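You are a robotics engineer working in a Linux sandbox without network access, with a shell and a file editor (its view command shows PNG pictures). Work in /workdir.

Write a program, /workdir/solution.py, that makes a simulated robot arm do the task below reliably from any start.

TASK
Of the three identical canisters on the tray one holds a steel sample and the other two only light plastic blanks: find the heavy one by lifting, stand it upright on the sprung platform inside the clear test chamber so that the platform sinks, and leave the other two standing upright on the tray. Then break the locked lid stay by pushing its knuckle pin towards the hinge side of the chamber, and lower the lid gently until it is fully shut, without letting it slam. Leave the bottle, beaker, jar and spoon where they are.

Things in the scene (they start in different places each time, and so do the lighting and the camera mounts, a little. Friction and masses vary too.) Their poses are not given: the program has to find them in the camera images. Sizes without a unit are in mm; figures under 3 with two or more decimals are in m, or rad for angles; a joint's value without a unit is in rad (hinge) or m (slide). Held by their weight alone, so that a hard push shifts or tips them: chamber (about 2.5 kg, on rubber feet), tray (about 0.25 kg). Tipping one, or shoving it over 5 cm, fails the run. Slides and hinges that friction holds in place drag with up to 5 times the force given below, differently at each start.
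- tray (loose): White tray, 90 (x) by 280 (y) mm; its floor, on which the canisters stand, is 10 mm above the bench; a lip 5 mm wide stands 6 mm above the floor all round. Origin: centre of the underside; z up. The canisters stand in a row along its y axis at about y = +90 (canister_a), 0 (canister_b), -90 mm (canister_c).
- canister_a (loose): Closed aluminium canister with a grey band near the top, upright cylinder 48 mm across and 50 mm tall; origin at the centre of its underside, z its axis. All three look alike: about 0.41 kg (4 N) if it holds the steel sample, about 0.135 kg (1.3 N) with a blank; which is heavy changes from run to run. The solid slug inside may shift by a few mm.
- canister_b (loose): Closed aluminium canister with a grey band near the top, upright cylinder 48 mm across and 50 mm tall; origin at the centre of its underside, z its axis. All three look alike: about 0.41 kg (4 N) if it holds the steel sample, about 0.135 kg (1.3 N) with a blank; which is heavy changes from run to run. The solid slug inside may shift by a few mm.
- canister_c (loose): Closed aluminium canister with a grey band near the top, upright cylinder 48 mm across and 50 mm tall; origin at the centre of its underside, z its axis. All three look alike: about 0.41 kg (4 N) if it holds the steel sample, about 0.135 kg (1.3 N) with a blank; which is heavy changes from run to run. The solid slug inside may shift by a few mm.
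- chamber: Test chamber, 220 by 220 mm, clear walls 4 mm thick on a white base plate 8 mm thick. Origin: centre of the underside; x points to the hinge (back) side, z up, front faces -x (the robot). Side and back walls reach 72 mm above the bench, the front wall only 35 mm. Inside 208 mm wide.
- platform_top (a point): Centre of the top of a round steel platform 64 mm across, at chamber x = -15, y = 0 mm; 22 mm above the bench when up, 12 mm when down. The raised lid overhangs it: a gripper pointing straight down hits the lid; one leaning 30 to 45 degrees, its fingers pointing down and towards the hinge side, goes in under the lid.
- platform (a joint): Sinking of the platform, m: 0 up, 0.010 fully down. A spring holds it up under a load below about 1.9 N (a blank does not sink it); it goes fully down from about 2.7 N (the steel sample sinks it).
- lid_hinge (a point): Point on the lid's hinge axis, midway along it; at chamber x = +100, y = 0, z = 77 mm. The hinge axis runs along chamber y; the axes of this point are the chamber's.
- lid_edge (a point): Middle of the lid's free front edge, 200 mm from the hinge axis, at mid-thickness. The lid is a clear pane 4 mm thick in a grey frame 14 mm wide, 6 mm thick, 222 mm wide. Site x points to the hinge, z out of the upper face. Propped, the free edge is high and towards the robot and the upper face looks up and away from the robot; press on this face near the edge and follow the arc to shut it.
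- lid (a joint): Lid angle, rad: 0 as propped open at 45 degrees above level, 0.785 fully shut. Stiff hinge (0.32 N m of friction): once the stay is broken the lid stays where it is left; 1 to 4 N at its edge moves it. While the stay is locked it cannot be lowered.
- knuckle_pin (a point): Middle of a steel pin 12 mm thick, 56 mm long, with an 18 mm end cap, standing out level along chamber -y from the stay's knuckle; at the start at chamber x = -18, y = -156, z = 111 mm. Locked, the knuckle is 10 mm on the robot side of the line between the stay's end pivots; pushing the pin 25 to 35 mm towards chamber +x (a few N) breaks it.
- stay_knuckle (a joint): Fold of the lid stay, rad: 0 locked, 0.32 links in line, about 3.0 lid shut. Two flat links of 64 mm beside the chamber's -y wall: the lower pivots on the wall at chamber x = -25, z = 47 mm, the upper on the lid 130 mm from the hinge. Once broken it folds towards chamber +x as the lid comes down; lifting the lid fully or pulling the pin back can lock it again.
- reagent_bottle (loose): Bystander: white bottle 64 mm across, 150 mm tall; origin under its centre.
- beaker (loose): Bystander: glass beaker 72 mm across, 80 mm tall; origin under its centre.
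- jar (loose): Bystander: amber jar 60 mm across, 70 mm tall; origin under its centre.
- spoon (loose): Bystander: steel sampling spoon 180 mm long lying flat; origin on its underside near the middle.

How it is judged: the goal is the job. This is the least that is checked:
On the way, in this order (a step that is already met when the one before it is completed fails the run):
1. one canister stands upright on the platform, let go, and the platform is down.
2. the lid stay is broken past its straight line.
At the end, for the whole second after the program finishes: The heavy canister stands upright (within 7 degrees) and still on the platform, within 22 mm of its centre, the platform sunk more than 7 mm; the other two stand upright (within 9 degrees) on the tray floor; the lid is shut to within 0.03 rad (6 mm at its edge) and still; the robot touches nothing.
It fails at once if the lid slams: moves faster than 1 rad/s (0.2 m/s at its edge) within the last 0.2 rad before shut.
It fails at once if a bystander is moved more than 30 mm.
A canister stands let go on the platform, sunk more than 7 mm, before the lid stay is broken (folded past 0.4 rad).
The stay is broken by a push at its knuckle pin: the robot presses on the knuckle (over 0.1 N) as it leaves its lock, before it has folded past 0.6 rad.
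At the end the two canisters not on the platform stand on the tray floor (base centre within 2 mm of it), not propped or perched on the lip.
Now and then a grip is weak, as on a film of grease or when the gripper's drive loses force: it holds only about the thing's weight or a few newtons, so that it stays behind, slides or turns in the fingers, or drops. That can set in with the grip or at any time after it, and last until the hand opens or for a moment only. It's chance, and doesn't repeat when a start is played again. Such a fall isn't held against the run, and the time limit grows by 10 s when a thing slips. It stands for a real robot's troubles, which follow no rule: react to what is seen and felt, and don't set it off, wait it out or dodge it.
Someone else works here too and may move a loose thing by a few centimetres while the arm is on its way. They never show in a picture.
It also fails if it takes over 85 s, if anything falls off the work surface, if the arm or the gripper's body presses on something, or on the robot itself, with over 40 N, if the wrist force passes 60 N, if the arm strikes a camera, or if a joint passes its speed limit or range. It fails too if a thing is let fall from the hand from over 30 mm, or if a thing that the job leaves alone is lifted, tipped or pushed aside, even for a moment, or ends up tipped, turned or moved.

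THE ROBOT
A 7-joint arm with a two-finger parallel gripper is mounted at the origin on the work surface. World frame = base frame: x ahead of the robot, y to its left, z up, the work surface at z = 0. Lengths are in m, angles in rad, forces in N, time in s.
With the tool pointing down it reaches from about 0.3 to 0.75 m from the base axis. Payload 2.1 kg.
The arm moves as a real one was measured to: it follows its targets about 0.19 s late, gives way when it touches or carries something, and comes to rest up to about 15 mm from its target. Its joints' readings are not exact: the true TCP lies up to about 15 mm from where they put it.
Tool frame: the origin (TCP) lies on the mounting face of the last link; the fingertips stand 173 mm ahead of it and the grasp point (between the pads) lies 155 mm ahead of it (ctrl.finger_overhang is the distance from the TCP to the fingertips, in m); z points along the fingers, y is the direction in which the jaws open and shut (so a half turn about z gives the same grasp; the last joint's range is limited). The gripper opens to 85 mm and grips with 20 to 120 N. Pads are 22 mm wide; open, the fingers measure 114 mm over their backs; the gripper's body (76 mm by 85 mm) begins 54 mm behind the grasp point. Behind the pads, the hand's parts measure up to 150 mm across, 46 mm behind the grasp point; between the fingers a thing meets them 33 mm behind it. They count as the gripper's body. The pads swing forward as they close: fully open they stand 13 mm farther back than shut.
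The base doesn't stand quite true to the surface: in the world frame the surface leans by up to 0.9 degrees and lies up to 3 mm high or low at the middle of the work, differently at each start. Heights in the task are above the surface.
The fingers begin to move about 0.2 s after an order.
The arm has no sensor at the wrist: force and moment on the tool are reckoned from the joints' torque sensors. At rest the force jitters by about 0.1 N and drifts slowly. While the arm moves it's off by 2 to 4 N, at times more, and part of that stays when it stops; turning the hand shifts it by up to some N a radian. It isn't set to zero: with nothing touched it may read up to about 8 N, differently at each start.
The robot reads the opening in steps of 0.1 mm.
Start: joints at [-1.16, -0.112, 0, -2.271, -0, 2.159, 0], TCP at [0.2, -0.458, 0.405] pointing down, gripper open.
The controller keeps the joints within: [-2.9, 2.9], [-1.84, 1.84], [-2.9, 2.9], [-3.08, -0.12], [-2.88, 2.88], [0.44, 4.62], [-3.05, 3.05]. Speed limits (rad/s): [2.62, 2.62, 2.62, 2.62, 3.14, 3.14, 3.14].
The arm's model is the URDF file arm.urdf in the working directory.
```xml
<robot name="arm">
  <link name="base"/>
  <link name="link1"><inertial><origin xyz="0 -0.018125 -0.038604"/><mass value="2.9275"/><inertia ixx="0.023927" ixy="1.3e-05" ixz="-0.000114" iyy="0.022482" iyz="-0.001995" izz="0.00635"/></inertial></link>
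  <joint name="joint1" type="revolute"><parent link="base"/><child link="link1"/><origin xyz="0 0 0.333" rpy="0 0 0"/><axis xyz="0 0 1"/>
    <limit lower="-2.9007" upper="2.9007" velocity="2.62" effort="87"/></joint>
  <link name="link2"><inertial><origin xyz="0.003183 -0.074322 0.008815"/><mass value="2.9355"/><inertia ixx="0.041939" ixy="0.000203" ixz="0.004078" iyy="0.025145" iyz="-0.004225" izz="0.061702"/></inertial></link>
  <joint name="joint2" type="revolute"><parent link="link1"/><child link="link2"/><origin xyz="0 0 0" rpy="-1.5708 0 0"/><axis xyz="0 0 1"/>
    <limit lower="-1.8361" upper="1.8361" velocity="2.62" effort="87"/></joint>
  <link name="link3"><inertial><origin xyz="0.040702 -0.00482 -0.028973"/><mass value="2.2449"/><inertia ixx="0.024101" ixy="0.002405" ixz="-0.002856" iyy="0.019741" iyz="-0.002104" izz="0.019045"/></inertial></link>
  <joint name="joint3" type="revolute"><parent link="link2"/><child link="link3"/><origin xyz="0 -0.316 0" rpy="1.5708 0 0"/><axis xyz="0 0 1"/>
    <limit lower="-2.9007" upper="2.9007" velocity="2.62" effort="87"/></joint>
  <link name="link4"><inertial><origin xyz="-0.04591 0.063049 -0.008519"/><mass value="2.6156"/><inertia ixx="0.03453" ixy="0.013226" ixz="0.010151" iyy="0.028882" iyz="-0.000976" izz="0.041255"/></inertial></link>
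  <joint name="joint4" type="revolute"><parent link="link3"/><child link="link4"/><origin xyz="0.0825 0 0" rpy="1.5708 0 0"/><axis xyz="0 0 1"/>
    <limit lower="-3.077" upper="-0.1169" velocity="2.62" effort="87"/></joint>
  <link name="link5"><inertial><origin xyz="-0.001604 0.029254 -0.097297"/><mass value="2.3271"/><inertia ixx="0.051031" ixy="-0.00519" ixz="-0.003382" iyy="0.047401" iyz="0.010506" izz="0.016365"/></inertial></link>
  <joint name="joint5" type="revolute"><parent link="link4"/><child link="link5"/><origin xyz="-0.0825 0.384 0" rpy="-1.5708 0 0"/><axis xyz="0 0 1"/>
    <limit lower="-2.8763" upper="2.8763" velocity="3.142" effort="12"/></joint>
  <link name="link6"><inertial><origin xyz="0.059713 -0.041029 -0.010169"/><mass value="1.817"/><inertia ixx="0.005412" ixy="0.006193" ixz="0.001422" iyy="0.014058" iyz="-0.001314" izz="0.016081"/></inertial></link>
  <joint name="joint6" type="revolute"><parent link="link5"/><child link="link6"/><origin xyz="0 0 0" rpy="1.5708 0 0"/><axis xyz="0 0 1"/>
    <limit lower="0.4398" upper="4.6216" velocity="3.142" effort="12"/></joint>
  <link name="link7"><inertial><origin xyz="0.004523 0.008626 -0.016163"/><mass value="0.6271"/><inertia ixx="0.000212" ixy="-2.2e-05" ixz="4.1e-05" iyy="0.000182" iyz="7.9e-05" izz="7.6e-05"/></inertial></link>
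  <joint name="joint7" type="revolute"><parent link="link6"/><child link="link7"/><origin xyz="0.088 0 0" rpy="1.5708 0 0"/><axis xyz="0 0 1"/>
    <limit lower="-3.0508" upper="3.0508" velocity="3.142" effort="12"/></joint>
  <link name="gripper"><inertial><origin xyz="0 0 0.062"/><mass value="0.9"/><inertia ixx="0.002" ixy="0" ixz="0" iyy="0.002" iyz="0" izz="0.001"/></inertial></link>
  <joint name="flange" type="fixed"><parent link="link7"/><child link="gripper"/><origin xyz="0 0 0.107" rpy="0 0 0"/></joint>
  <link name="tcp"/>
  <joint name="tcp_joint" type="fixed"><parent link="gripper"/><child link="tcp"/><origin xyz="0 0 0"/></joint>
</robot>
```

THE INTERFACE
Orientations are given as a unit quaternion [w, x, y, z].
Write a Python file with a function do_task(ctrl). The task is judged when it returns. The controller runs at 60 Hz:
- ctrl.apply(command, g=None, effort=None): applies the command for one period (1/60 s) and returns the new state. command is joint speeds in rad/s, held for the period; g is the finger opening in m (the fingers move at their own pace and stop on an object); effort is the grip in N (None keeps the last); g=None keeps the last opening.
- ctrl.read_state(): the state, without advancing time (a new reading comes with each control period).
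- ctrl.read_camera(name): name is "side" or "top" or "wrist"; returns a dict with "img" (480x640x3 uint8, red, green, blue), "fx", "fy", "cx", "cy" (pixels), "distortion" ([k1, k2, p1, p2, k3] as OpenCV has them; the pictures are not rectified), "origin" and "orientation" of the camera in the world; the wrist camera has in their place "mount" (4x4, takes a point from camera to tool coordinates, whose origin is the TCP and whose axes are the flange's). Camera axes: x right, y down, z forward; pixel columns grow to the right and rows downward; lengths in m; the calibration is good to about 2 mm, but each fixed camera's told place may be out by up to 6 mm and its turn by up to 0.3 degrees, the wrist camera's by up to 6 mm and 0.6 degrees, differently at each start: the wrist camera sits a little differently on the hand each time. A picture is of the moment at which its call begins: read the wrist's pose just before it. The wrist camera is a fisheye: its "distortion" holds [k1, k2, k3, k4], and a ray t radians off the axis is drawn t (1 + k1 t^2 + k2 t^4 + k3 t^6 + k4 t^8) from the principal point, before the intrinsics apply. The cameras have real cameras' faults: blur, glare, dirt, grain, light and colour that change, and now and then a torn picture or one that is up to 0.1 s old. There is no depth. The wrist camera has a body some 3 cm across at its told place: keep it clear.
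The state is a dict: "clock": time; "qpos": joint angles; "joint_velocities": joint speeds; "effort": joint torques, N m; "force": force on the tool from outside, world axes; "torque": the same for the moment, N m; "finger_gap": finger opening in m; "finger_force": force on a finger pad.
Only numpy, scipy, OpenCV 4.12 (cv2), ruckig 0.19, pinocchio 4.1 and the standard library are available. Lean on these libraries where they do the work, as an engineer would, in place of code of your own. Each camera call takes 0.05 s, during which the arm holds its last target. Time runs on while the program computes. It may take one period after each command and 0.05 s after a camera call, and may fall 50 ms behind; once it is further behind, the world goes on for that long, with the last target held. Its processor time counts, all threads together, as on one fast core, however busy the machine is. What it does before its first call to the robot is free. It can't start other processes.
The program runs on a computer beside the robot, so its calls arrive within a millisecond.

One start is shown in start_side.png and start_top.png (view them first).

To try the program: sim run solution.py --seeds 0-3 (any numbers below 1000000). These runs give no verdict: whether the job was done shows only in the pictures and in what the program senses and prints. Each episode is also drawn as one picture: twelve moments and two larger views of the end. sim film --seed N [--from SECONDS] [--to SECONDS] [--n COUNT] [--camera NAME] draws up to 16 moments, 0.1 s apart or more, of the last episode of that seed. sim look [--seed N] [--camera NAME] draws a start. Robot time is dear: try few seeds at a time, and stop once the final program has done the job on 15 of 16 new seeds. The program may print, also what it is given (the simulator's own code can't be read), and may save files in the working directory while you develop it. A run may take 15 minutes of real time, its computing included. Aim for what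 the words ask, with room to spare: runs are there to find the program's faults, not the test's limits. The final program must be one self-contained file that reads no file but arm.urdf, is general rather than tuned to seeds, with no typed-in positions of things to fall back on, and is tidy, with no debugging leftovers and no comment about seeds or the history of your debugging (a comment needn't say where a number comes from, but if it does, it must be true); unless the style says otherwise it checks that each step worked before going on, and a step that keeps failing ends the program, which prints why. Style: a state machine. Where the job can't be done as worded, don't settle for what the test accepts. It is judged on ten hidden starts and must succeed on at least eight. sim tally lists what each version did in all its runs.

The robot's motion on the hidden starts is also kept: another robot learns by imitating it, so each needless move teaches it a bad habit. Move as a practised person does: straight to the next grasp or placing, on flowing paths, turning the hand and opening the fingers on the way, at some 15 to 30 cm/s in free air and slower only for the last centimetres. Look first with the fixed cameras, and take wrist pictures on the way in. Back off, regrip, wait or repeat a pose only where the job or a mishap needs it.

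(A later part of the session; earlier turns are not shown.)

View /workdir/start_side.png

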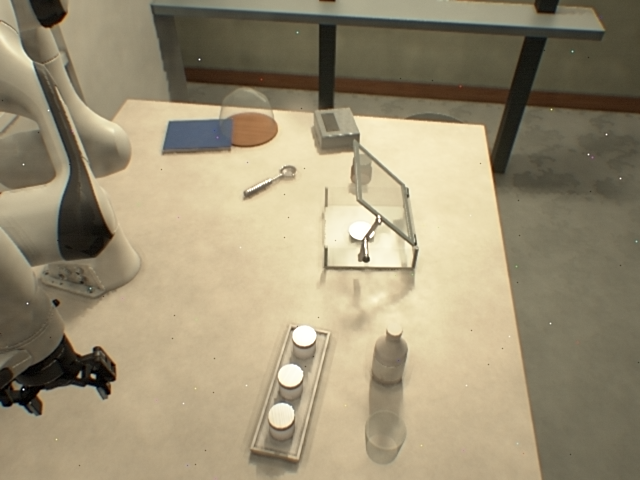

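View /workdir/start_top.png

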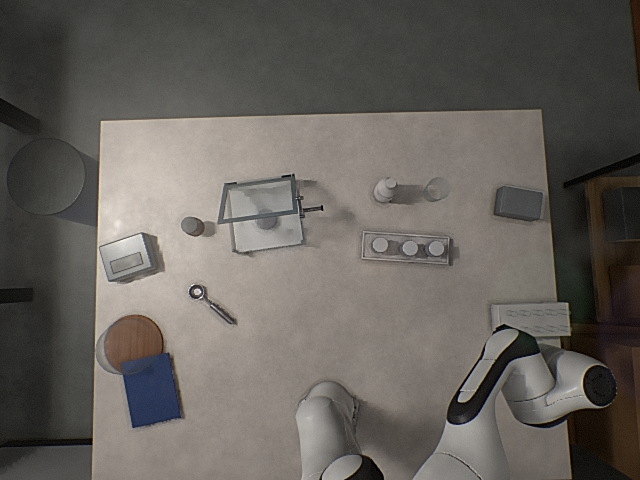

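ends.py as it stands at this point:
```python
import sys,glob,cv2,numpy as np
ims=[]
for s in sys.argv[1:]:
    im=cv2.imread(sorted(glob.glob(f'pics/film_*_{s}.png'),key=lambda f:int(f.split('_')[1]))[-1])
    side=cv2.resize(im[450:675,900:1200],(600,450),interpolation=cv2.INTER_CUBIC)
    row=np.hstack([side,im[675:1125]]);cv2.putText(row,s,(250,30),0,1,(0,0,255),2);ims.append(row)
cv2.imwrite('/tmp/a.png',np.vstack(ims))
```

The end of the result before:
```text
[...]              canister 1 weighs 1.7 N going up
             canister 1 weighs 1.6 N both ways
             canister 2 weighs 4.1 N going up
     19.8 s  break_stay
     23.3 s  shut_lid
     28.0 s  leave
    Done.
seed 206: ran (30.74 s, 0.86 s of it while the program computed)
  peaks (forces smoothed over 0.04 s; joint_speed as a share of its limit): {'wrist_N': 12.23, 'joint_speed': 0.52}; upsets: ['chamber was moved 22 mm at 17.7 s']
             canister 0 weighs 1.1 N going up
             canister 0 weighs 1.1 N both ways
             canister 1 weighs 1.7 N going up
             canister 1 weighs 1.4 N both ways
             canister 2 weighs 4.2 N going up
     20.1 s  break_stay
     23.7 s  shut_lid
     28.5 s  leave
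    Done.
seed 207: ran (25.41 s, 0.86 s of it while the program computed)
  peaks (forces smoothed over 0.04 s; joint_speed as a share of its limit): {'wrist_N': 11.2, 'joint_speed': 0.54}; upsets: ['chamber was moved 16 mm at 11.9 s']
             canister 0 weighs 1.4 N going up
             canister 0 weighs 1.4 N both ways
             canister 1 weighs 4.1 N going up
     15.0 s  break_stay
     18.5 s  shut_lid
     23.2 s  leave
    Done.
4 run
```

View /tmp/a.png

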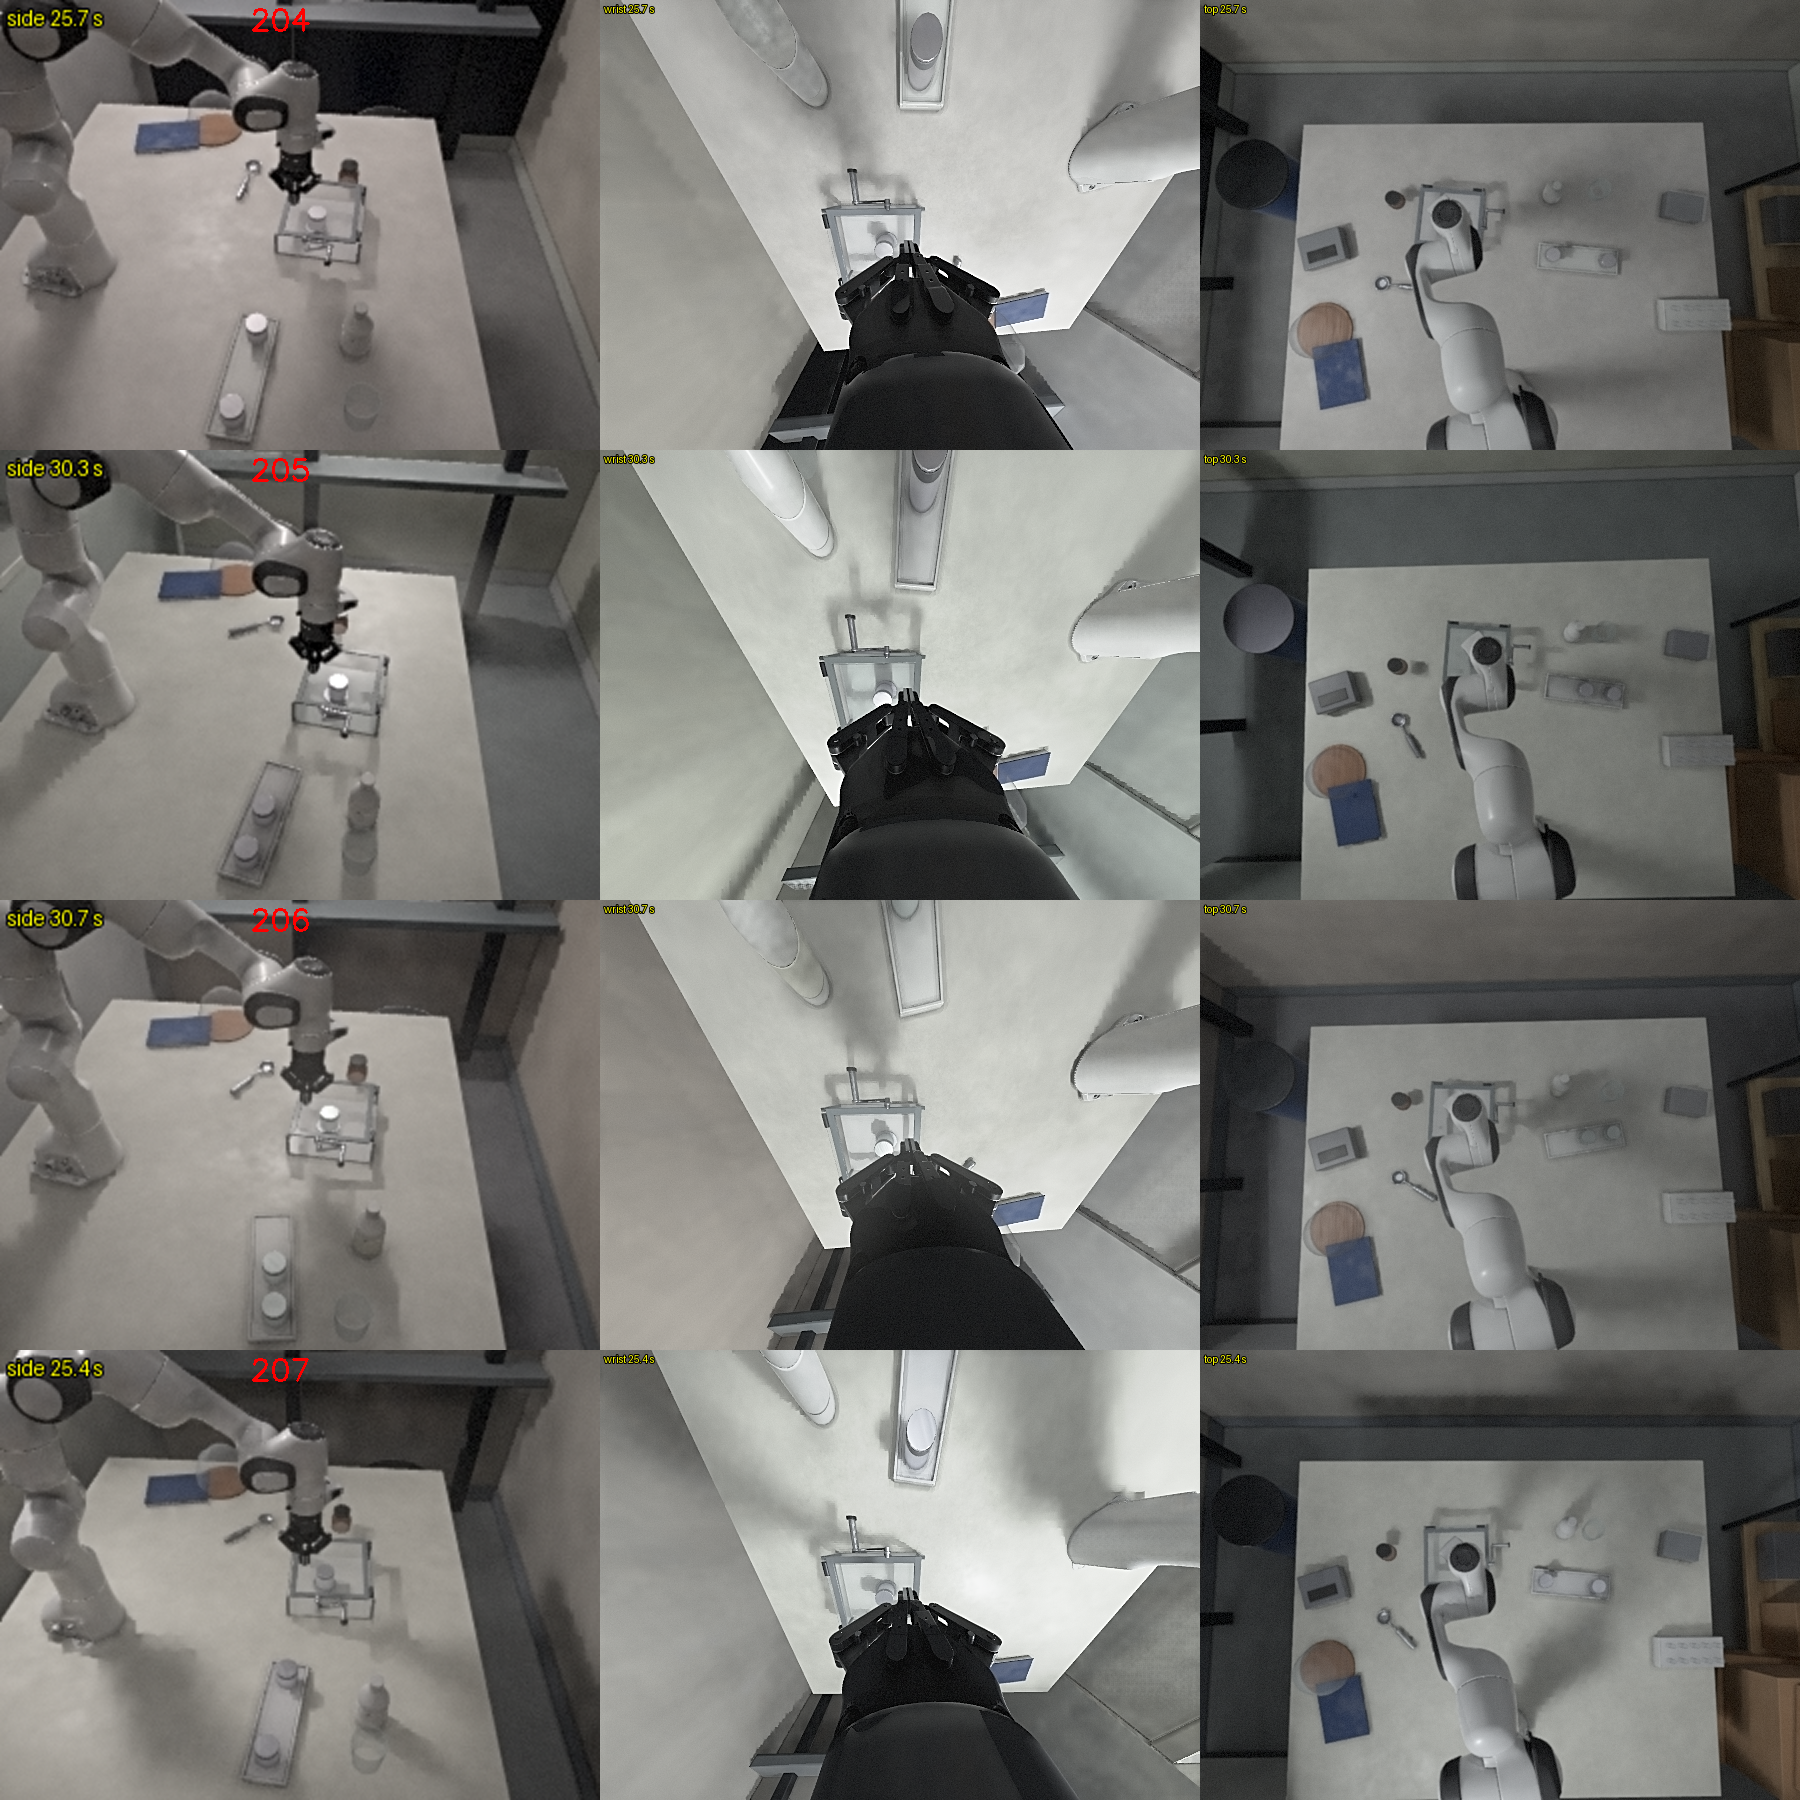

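```bash
cd /workdir && sim run solution.py --seeds 208-211 > g3.txt 2>&1; grep -v -e ' s  [a-z_]*_can$' -e survey -e printed -e drawn g3.txt; python3 ends.py 208 209 210 211
```

View /tmp/a.png

```text
seed 208: ran (25.5 s, 0.77 s of it while the program computed)
  peaks (forces smoothed over 0.04 s; joint_speed as a share of its limit): {'wrist_N': 10.78, 'joint_speed': 0.53}
             canister 0 weighs 1.6 N going up
             canister 0 weighs 1.3 N both ways
             canister 1 weighs 4.1 N going up
     15.1 s  break_stay
     18.6 s  shut_lid
     23.3 s  leave
    Done.
seed 209: ran (25.62 s, 0.82 s of it while the program computed)
  peaks (forces smoothed over 0.04 s; joint_speed as a share of its limit): {'wrist_N': 14.64, 'joint_speed': 0.54}
             canister 0 weighs 1.3 N going up
             canister 0 weighs 1.0 N both ways
             canister 1 weighs 4.0 N going up
     15.1 s  break_stay
     18.7 s  shut_lid
     23.4 s  leave
    Done.
seed 210: ran (25.12 s, 0.78 s of it while the program computed)
  peaks (forces smoothed over 0.04 s; joint_speed as a share of its limit): {'wrist_N': 11.86, 'joint_speed': 0.54}; upsets: ['chamber was moved 23 mm at 12.2 s']
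             canister 0 weighs 1.2 N going up
             canister 0 weighs 1.2 N both ways
             canister 1 weighs 4.4 N going up
     14.6 s  break_stay
     18.2 s  shut_lid
     22.9 s  leave
    Done.
seed 211: ran (20.13 s, 0.68 s of it while the program computed)
  peaks (forces smoothed over 0.04 s; joint_speed as a share of its limit): {'wrist_N': 13.78, 'joint_speed': 0.54}; upsets: ['chamber was moved 22 mm at 7.0 s']
             canister 0 weighs 4.1 N going up
      9.7 s  break_stay
     13.2 s  shut_lid
     17.9 s  leave
    Done.
4 run
```

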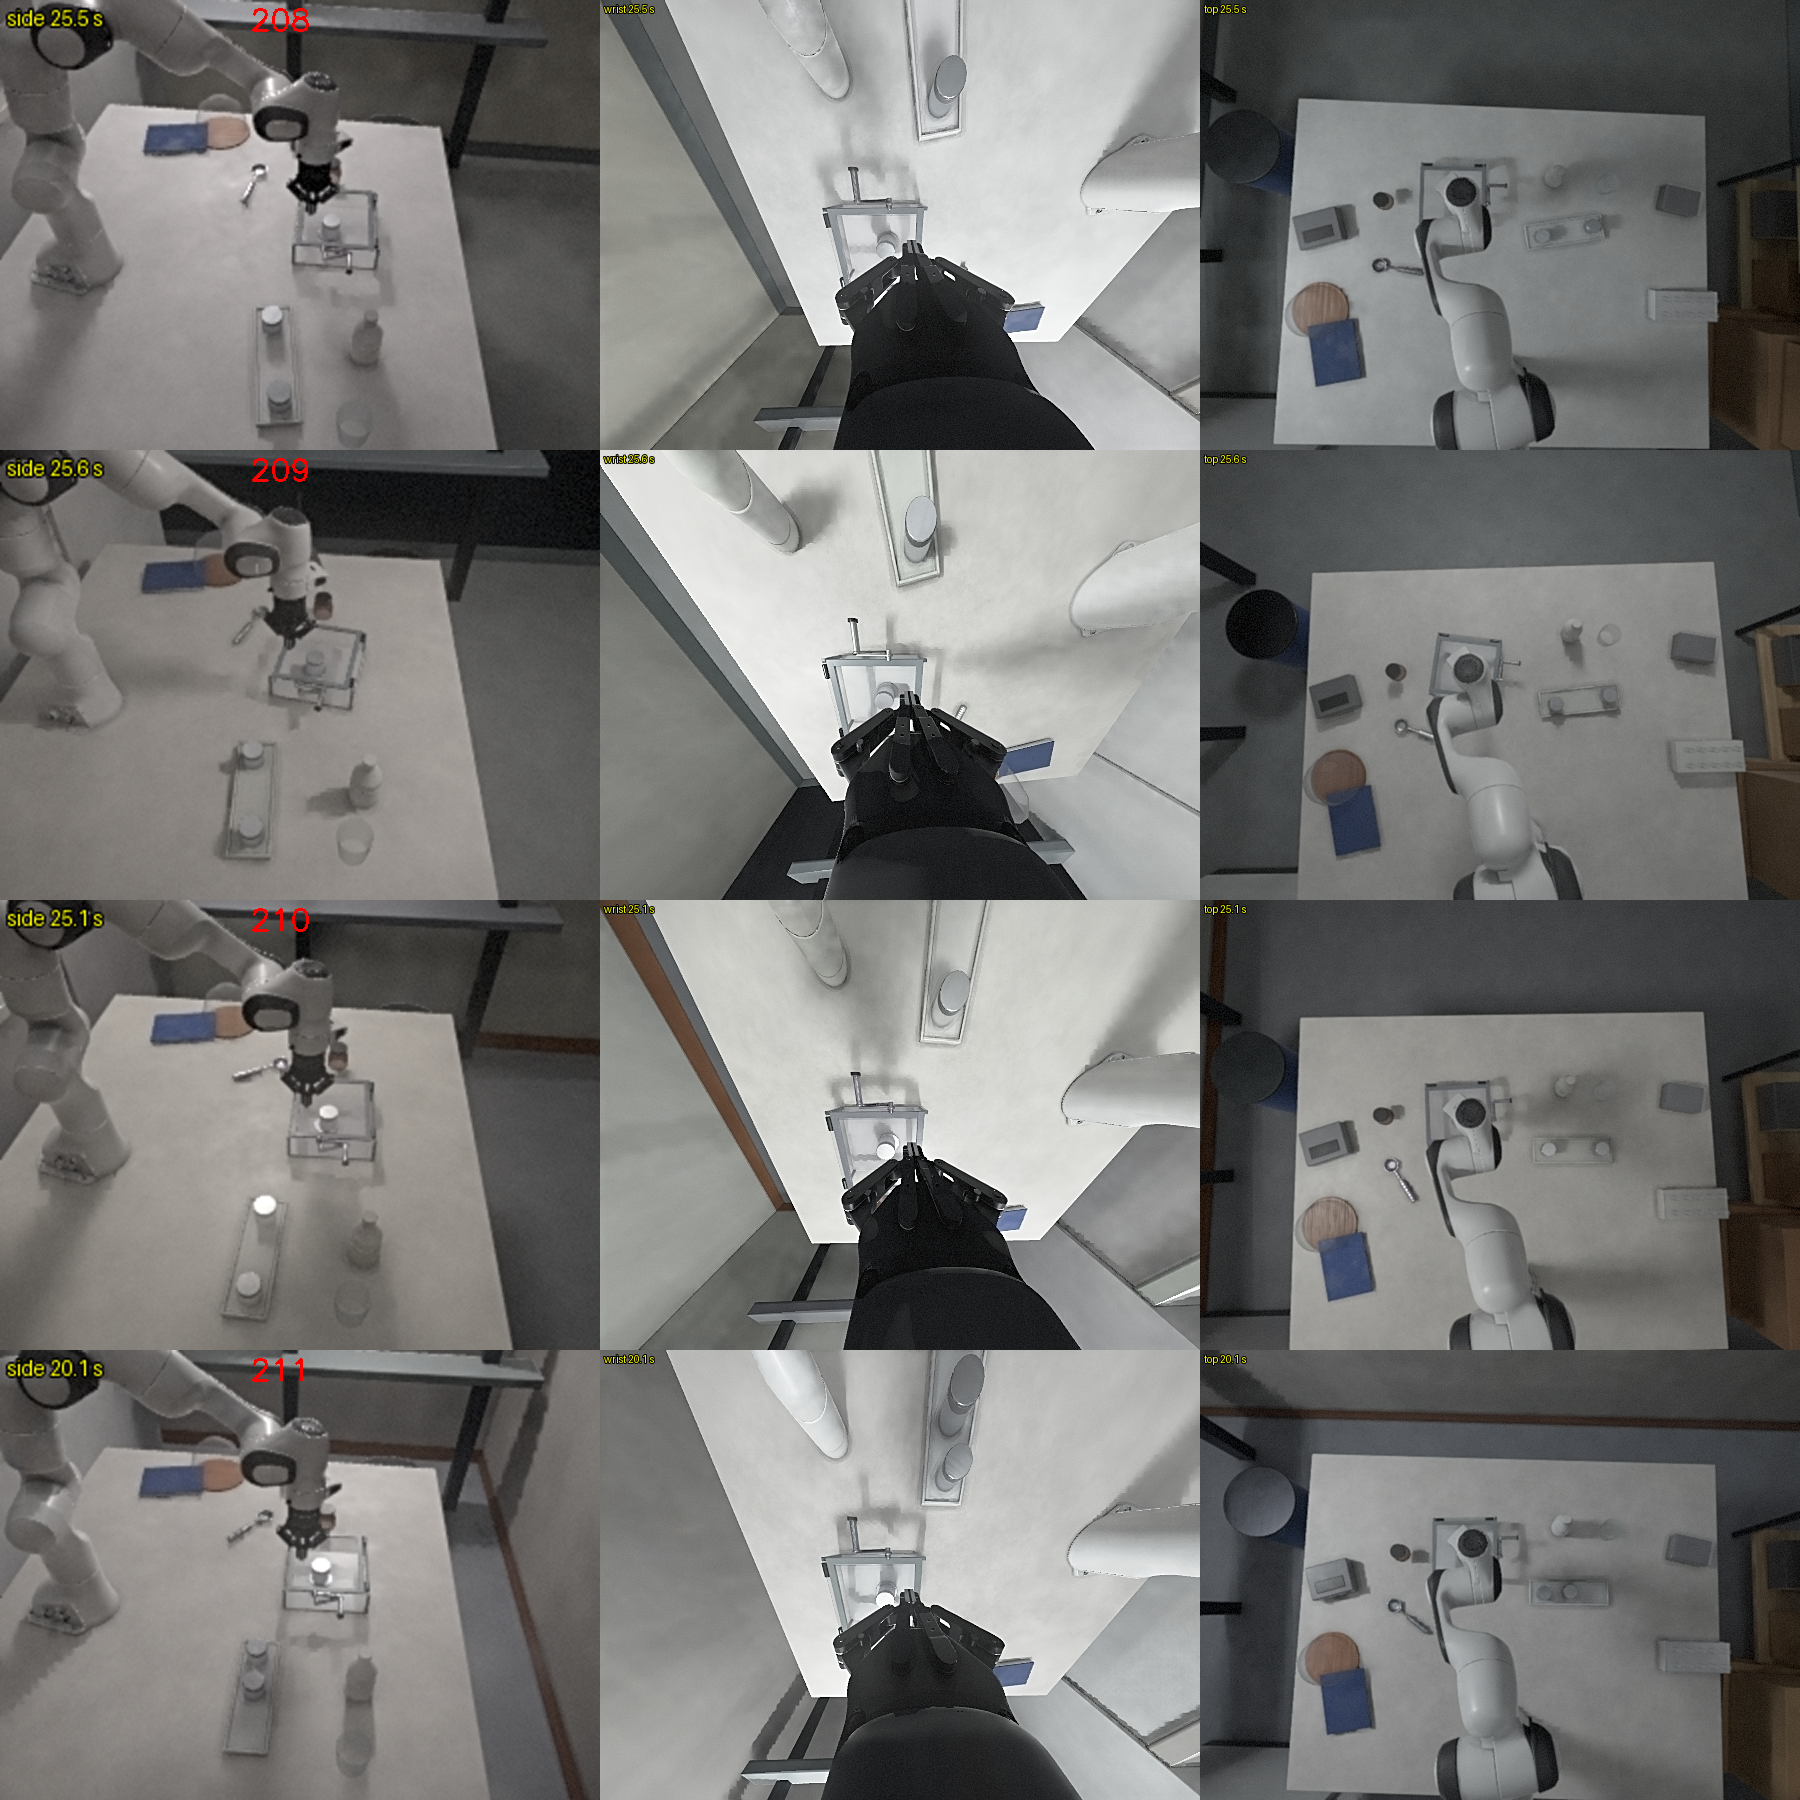

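```bash
cd /workdir && sim run solution.py --seeds 212-215 > g4.txt 2>&1; grep -v -e ' s  [a-z_]*_can$' -e survey -e printed -e drawn g4.txt; python3 ends.py 212 213 214 215
```

View /tmp/a.png

```text
seed 212: ran (25.13 s, 0.8 s of it while the program computed)
  peaks (forces smoothed over 0.04 s; joint_speed as a share of its limit): {'wrist_N': 13.9, 'joint_speed': 0.52}
             canister 0 weighs 1.3 N going up
             canister 0 weighs 1.2 N both ways
             canister 1 weighs 3.8 N going up
     14.6 s  break_stay
     18.2 s  shut_lid
     22.9 s  leave
    Done.
seed 213: ran (25.38 s, 0.78 s of it while the program computed)
  peaks (forces smoothed over 0.04 s; joint_speed as a share of its limit): {'wrist_N': 11.82, 'joint_speed': 0.52}
             canister 0 weighs 1.6 N going up
             canister 0 weighs 1.5 N both ways
             canister 1 weighs 4.0 N going up
     14.9 s  break_stay
     18.4 s  shut_lid
     23.1 s  leave
    Done.
seed 214: ran (20.29 s, 0.72 s of it while the program computed)
  peaks (forces smoothed over 0.04 s; joint_speed as a share of its limit): {'wrist_N': 11.32, 'joint_speed': 0.52}; upsets: ['chamber was moved 24 mm at 6.9 s']
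             canister 0 weighs 3.7 N going up
      9.7 s  break_stay
     13.3 s  shut_lid
     18.1 s  leave
    Done.
seed 215: ran (30.43 s, 0.77 s of it while the program computed)
  peaks (forces smoothed over 0.04 s; joint_speed as a share of its limit): {'wrist_N': 12.92, 'joint_speed': 0.52}; upsets: ['chamber was moved 25 mm at 17.1 s']
             canister 0 weighs 1.4 N going up
             canister 0 weighs 1.5 N both ways
             canister 1 weighs 1.6 N going up
             canister 1 weighs 1.5 N both ways
             canister 2 weighs 4.1 N going up
     19.8 s  break_stay
     23.4 s  shut_lid
     28.2 s  leave
    Done.
4 run
```

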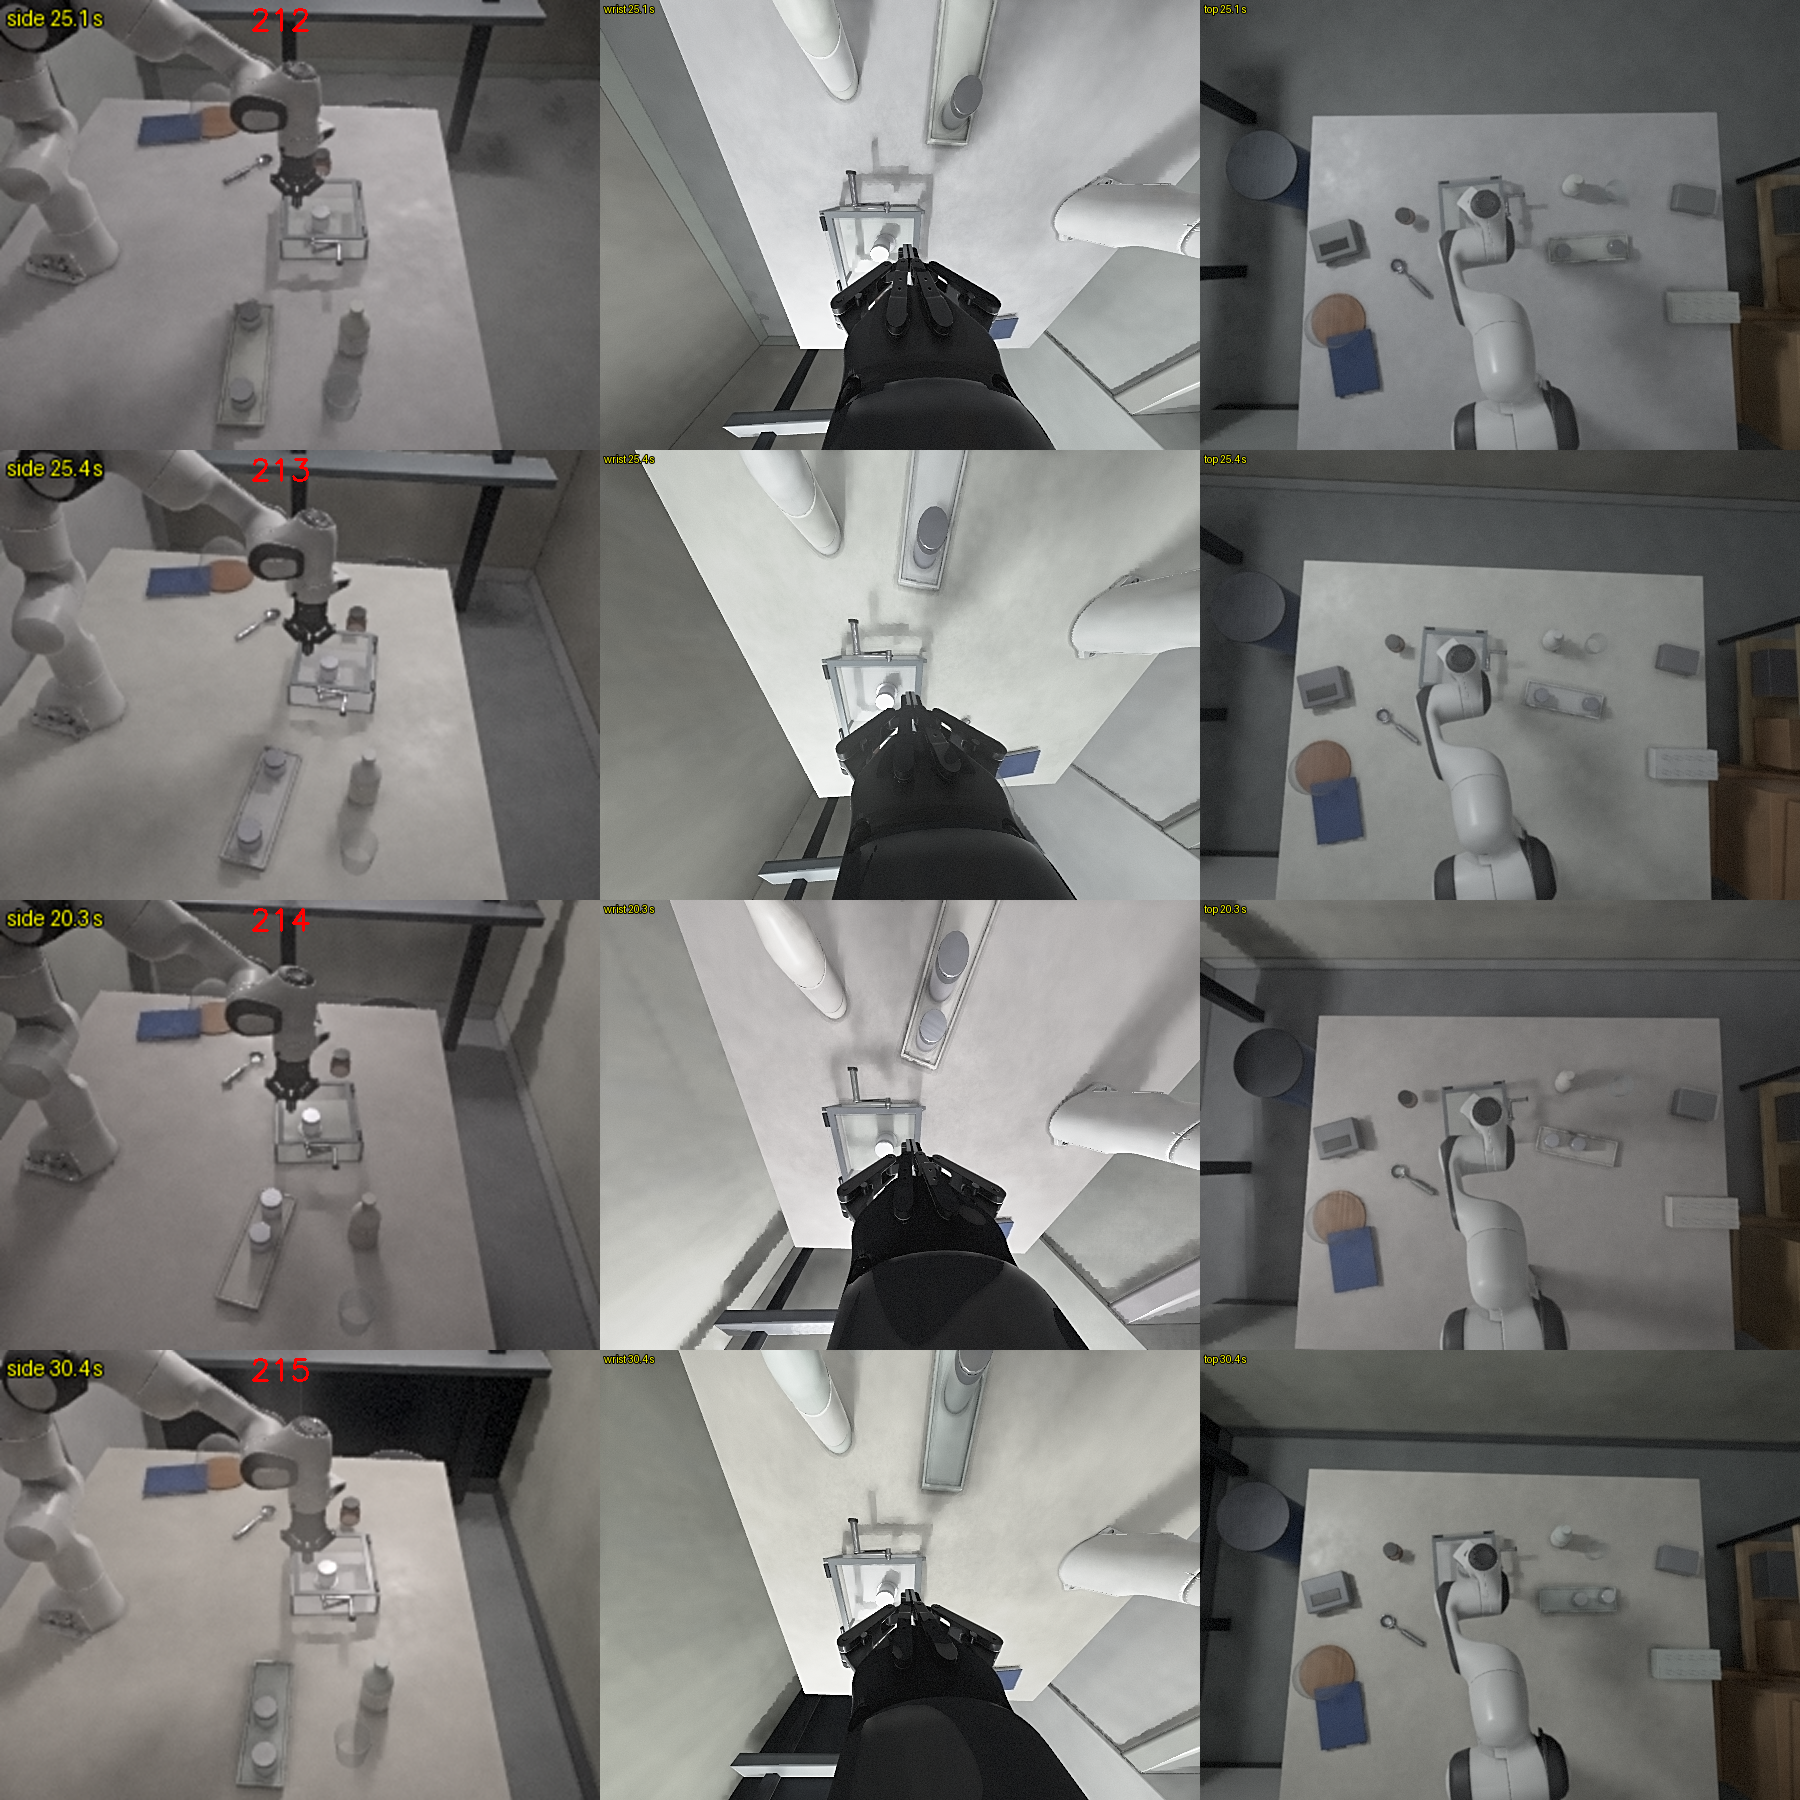

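```bash
cd /workdir && sim film --seed 215 --from 22.2 --to 28.2 --n 16 --camera side; sim tally; md5sum solution.py; grep -c -i -e seed -e DBG solution.py; cp "$(ls -t pics/* | head -1)" /tmp/a.png; grep -h -c 'upsets' g[1-4].txt
```

View /tmp/a.png

```text
picture: /workdir/pics/part_1_215.png
versions 1-3: 19 runs
version 4, x1.py: 2 runs, on seeds 2-3; peak wrist force 2 N, highest fall 0 mm, largest shift of a thing to be left alone 0 mm
version 5, dev.py: 2 runs, on seeds 2-3; peak wrist force 34 N, highest fall 1 mm, largest shift of a thing to be left alone 503 mm
version 6, dev.py: 4 runs, on seeds 3-6; peak wrist force 17 N, highest fall 1 mm, largest shift of a thing to be left alone 452 mm
version 7, dev.py: 6 runs, on seeds 7-12; peak wrist force 15 N, highest fall 1 mm, largest shift of a thing to be left alone 479 mm
version 8, inj.py: 4 runs, on seeds 2,5,7,11; peak wrist force 21 N, highest fall 42 mm, largest shift of a thing to be left alone 453 mm
version 9, inj.py: 3 runs, on seeds 2,5,11; peak wrist force 44 N, highest fall 50 mm, largest shift of a thing to be left alone 477 mm
version 10, inj.py: 3 runs, on seeds 2,5,11; peak wrist force 24 N, highest fall 72 mm, largest shift of a thing to be left alone 480 mm
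version 11, inj.py: 3 runs, on seeds 2,7,11; peak wrist force 26 N, highest fall 72 mm, largest shift of a thing to be left alone 478 mm
version 12, inj.py: 2 runs, on seeds 5,7; peak wrist force 13 N, highest fall 62 mm, largest shift of a thing to be left alone 453 mm
version 13, dev.py: 2 runs, on seeds 0-1; peak wrist force 14 N, highest fall 0 mm, largest shift of a thing to be left alone 370 mm
version 14, solution.py: 8 runs, on seeds 100-107; peak wrist force 15 N, highest fall 1 mm, largest shift of a thing to be left alone 519 mm
version 15, solution.py as it stands: 17 runs, on seeds 105,200-215; peak wrist force 15 N, highest fall 1 mm, largest shift of a thing to be left alone 513 mm
550a1b6cd0ad36b6c995ce244e5beda5  solution.py
0
1
3
2
2
```

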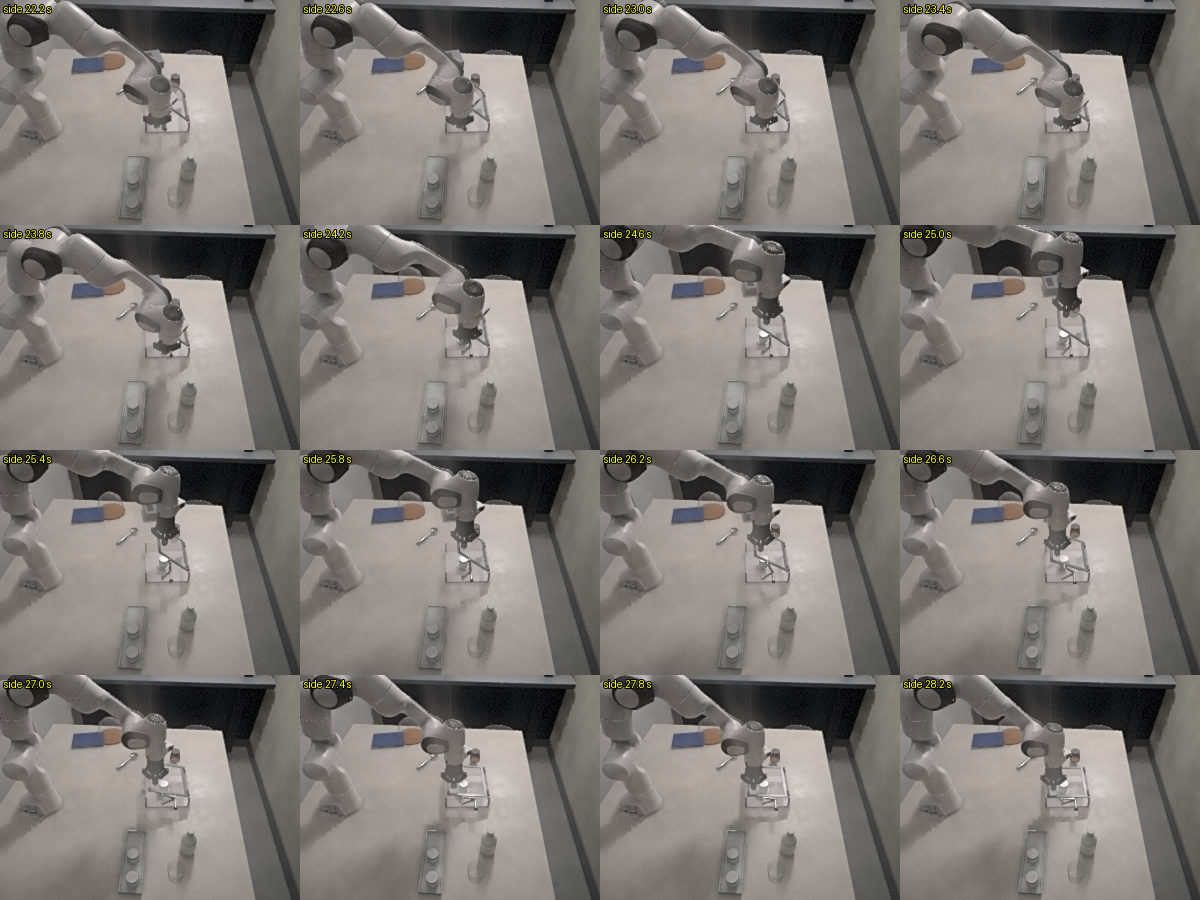

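```bash
cd /workdir && python3 - <<'E'
import glob,cv2,numpy as np
t=[]
for s in range(200,216):
    im=cv2.imread(glob.glob(f'pics/film_*_{s}.png')[-1])
    a,b=[cv2.cvtColor(x,cv2.COLOR_BGR2GRAY)[40:225,80:240].astype(np.float32) for x in (im[0:225,0:300],im[450:675,900:1200])]
    b*=np.median(a)/np.median(b)
    o=cv2.resize(np.clip(np.dstack([a,a,b])*1.3,0,255).astype(np.uint8),None,fx=2.8,fy=2.8,interpolation=cv2.INTER_CUBIC);cv2.putText(o,str(s),(5,500),0,.8,(0,255,255),2);t.append(o)
cv2.imwrite('/tmp/a.png',np.vstack([np.hstack(t[i:i+4]) for i in range(0,16,4)]))
for can,ch in (((.4887,-.2186),(.5904,.1436,-.155)),((.4517+.09*.0275,-.244+.09),(.5801,.1963,.129))):
    p=np.array(ch[:2])-.015*np.array([np.cos(ch[2]),np.sin(ch[2])]);print(round(np.linalg.norm(p-can)*1e3))
E
```

View /tmp/a.png

```text
375
366
```

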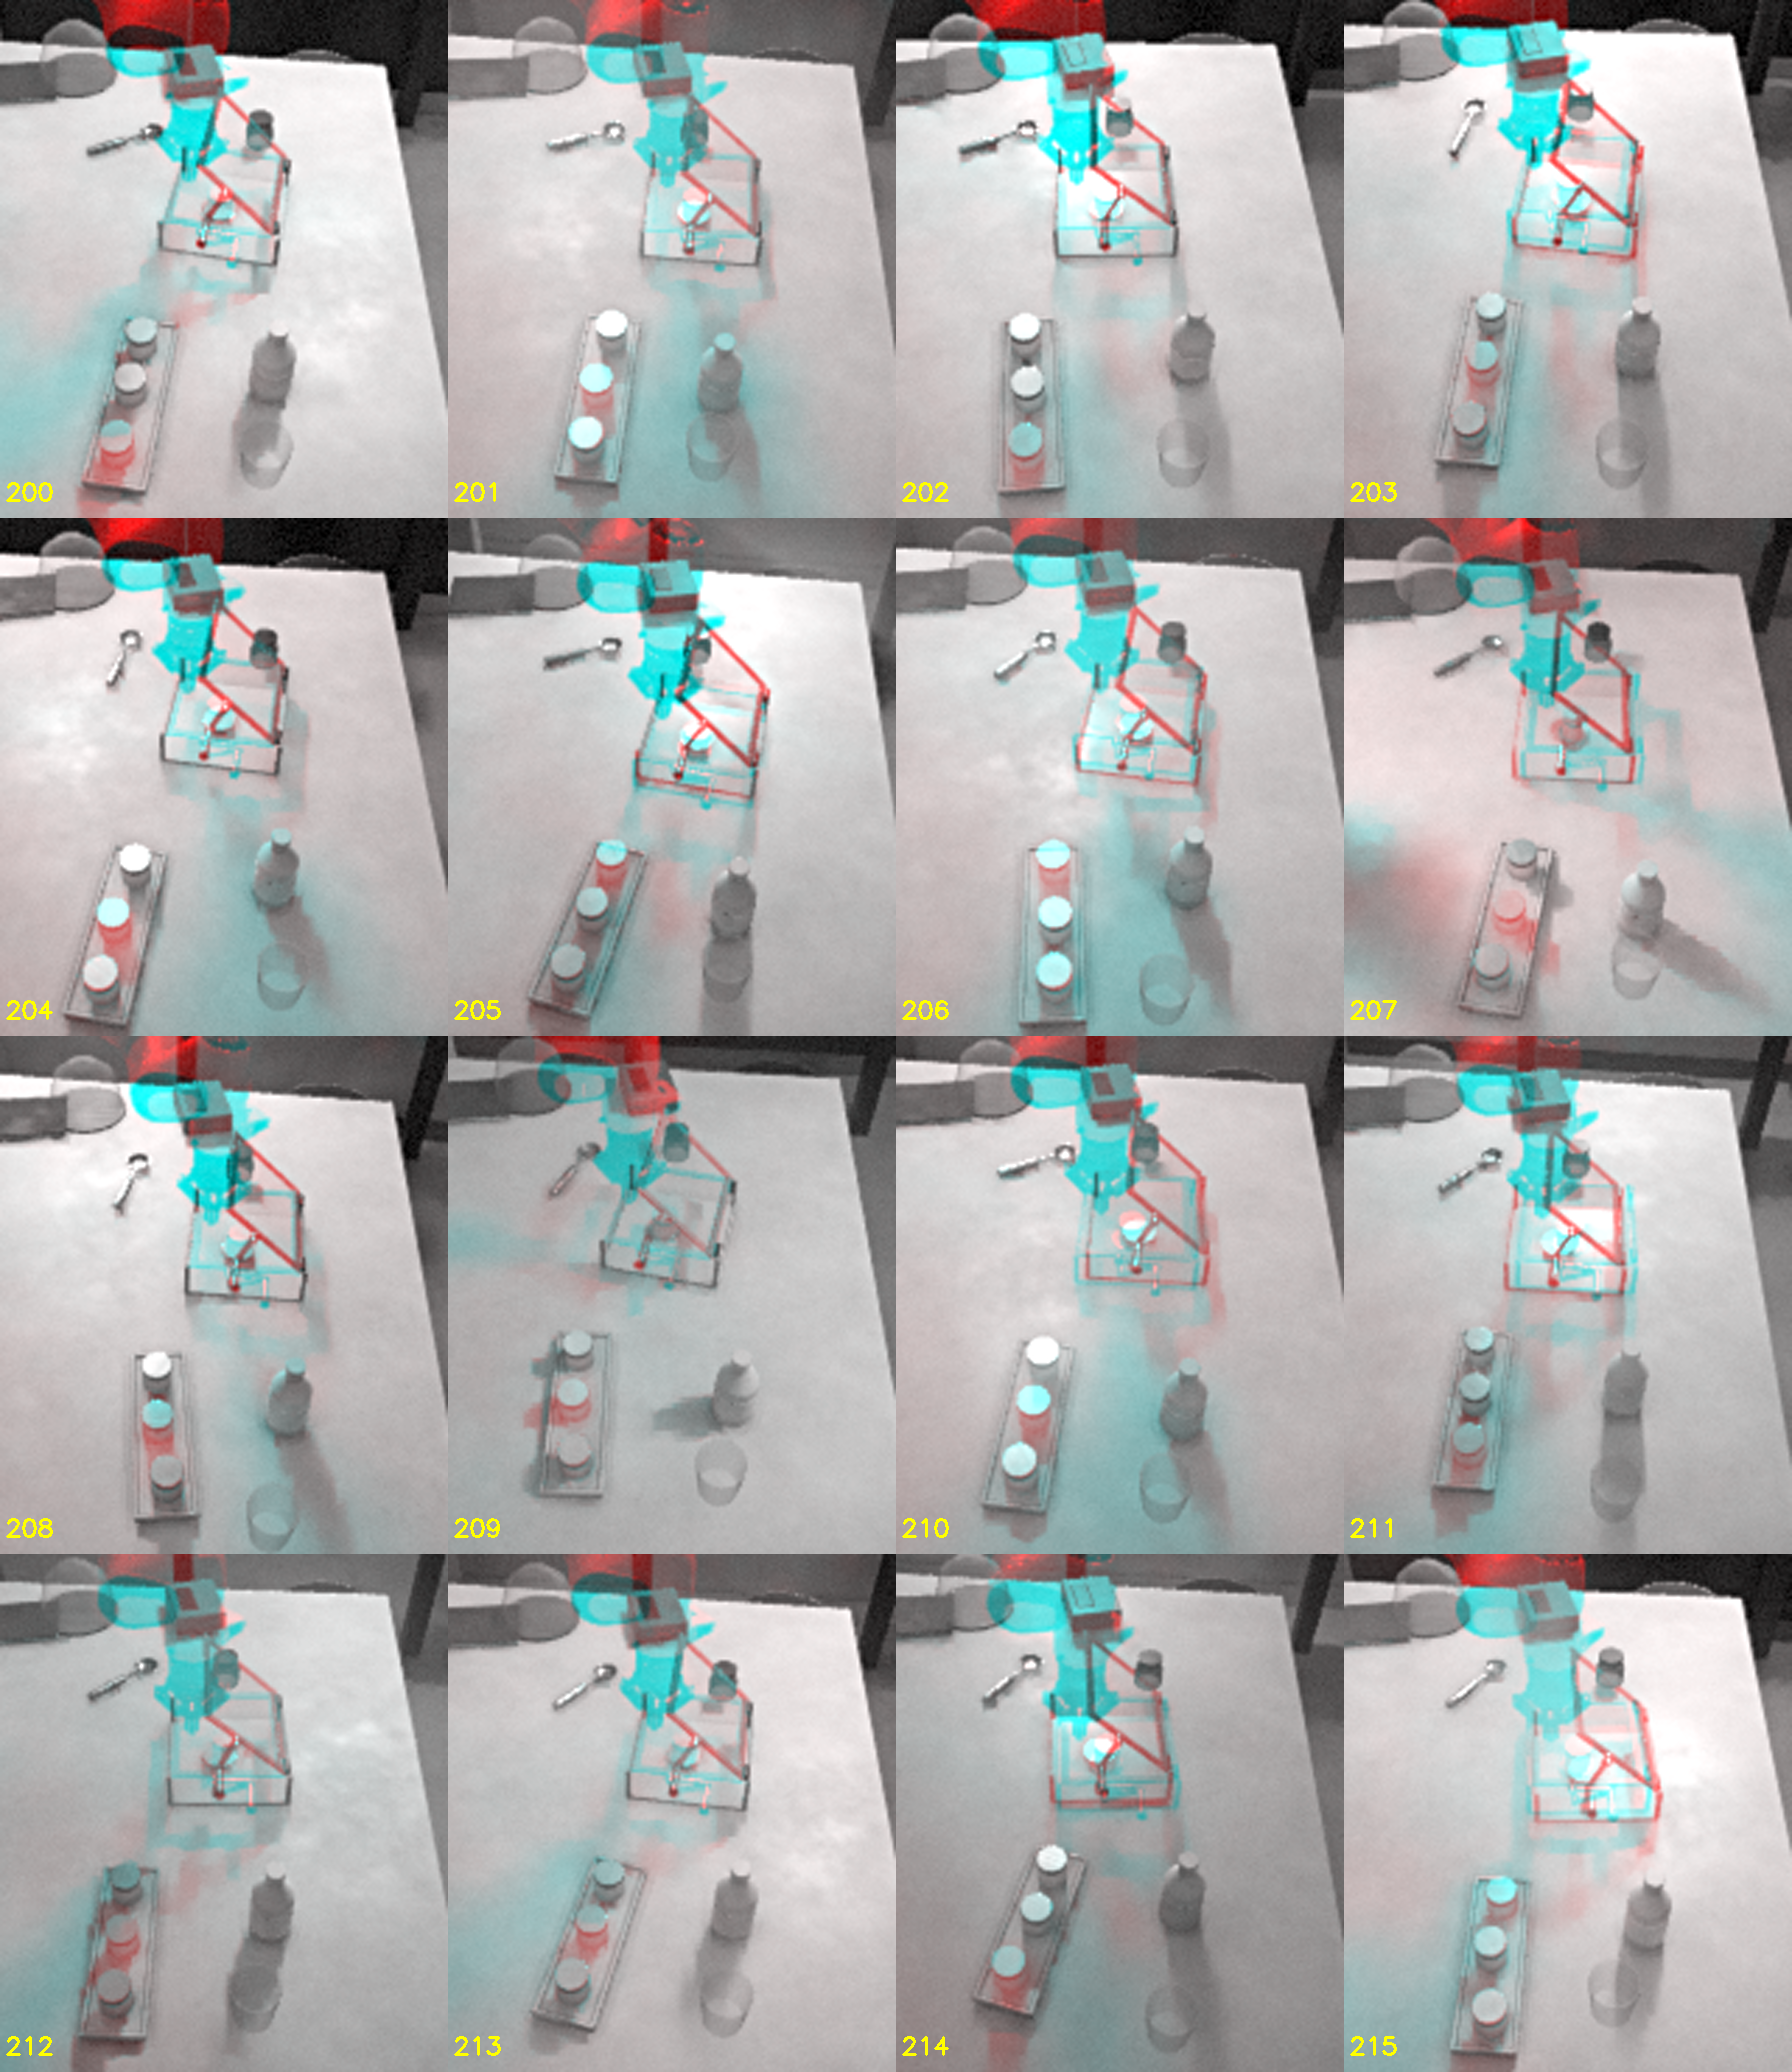

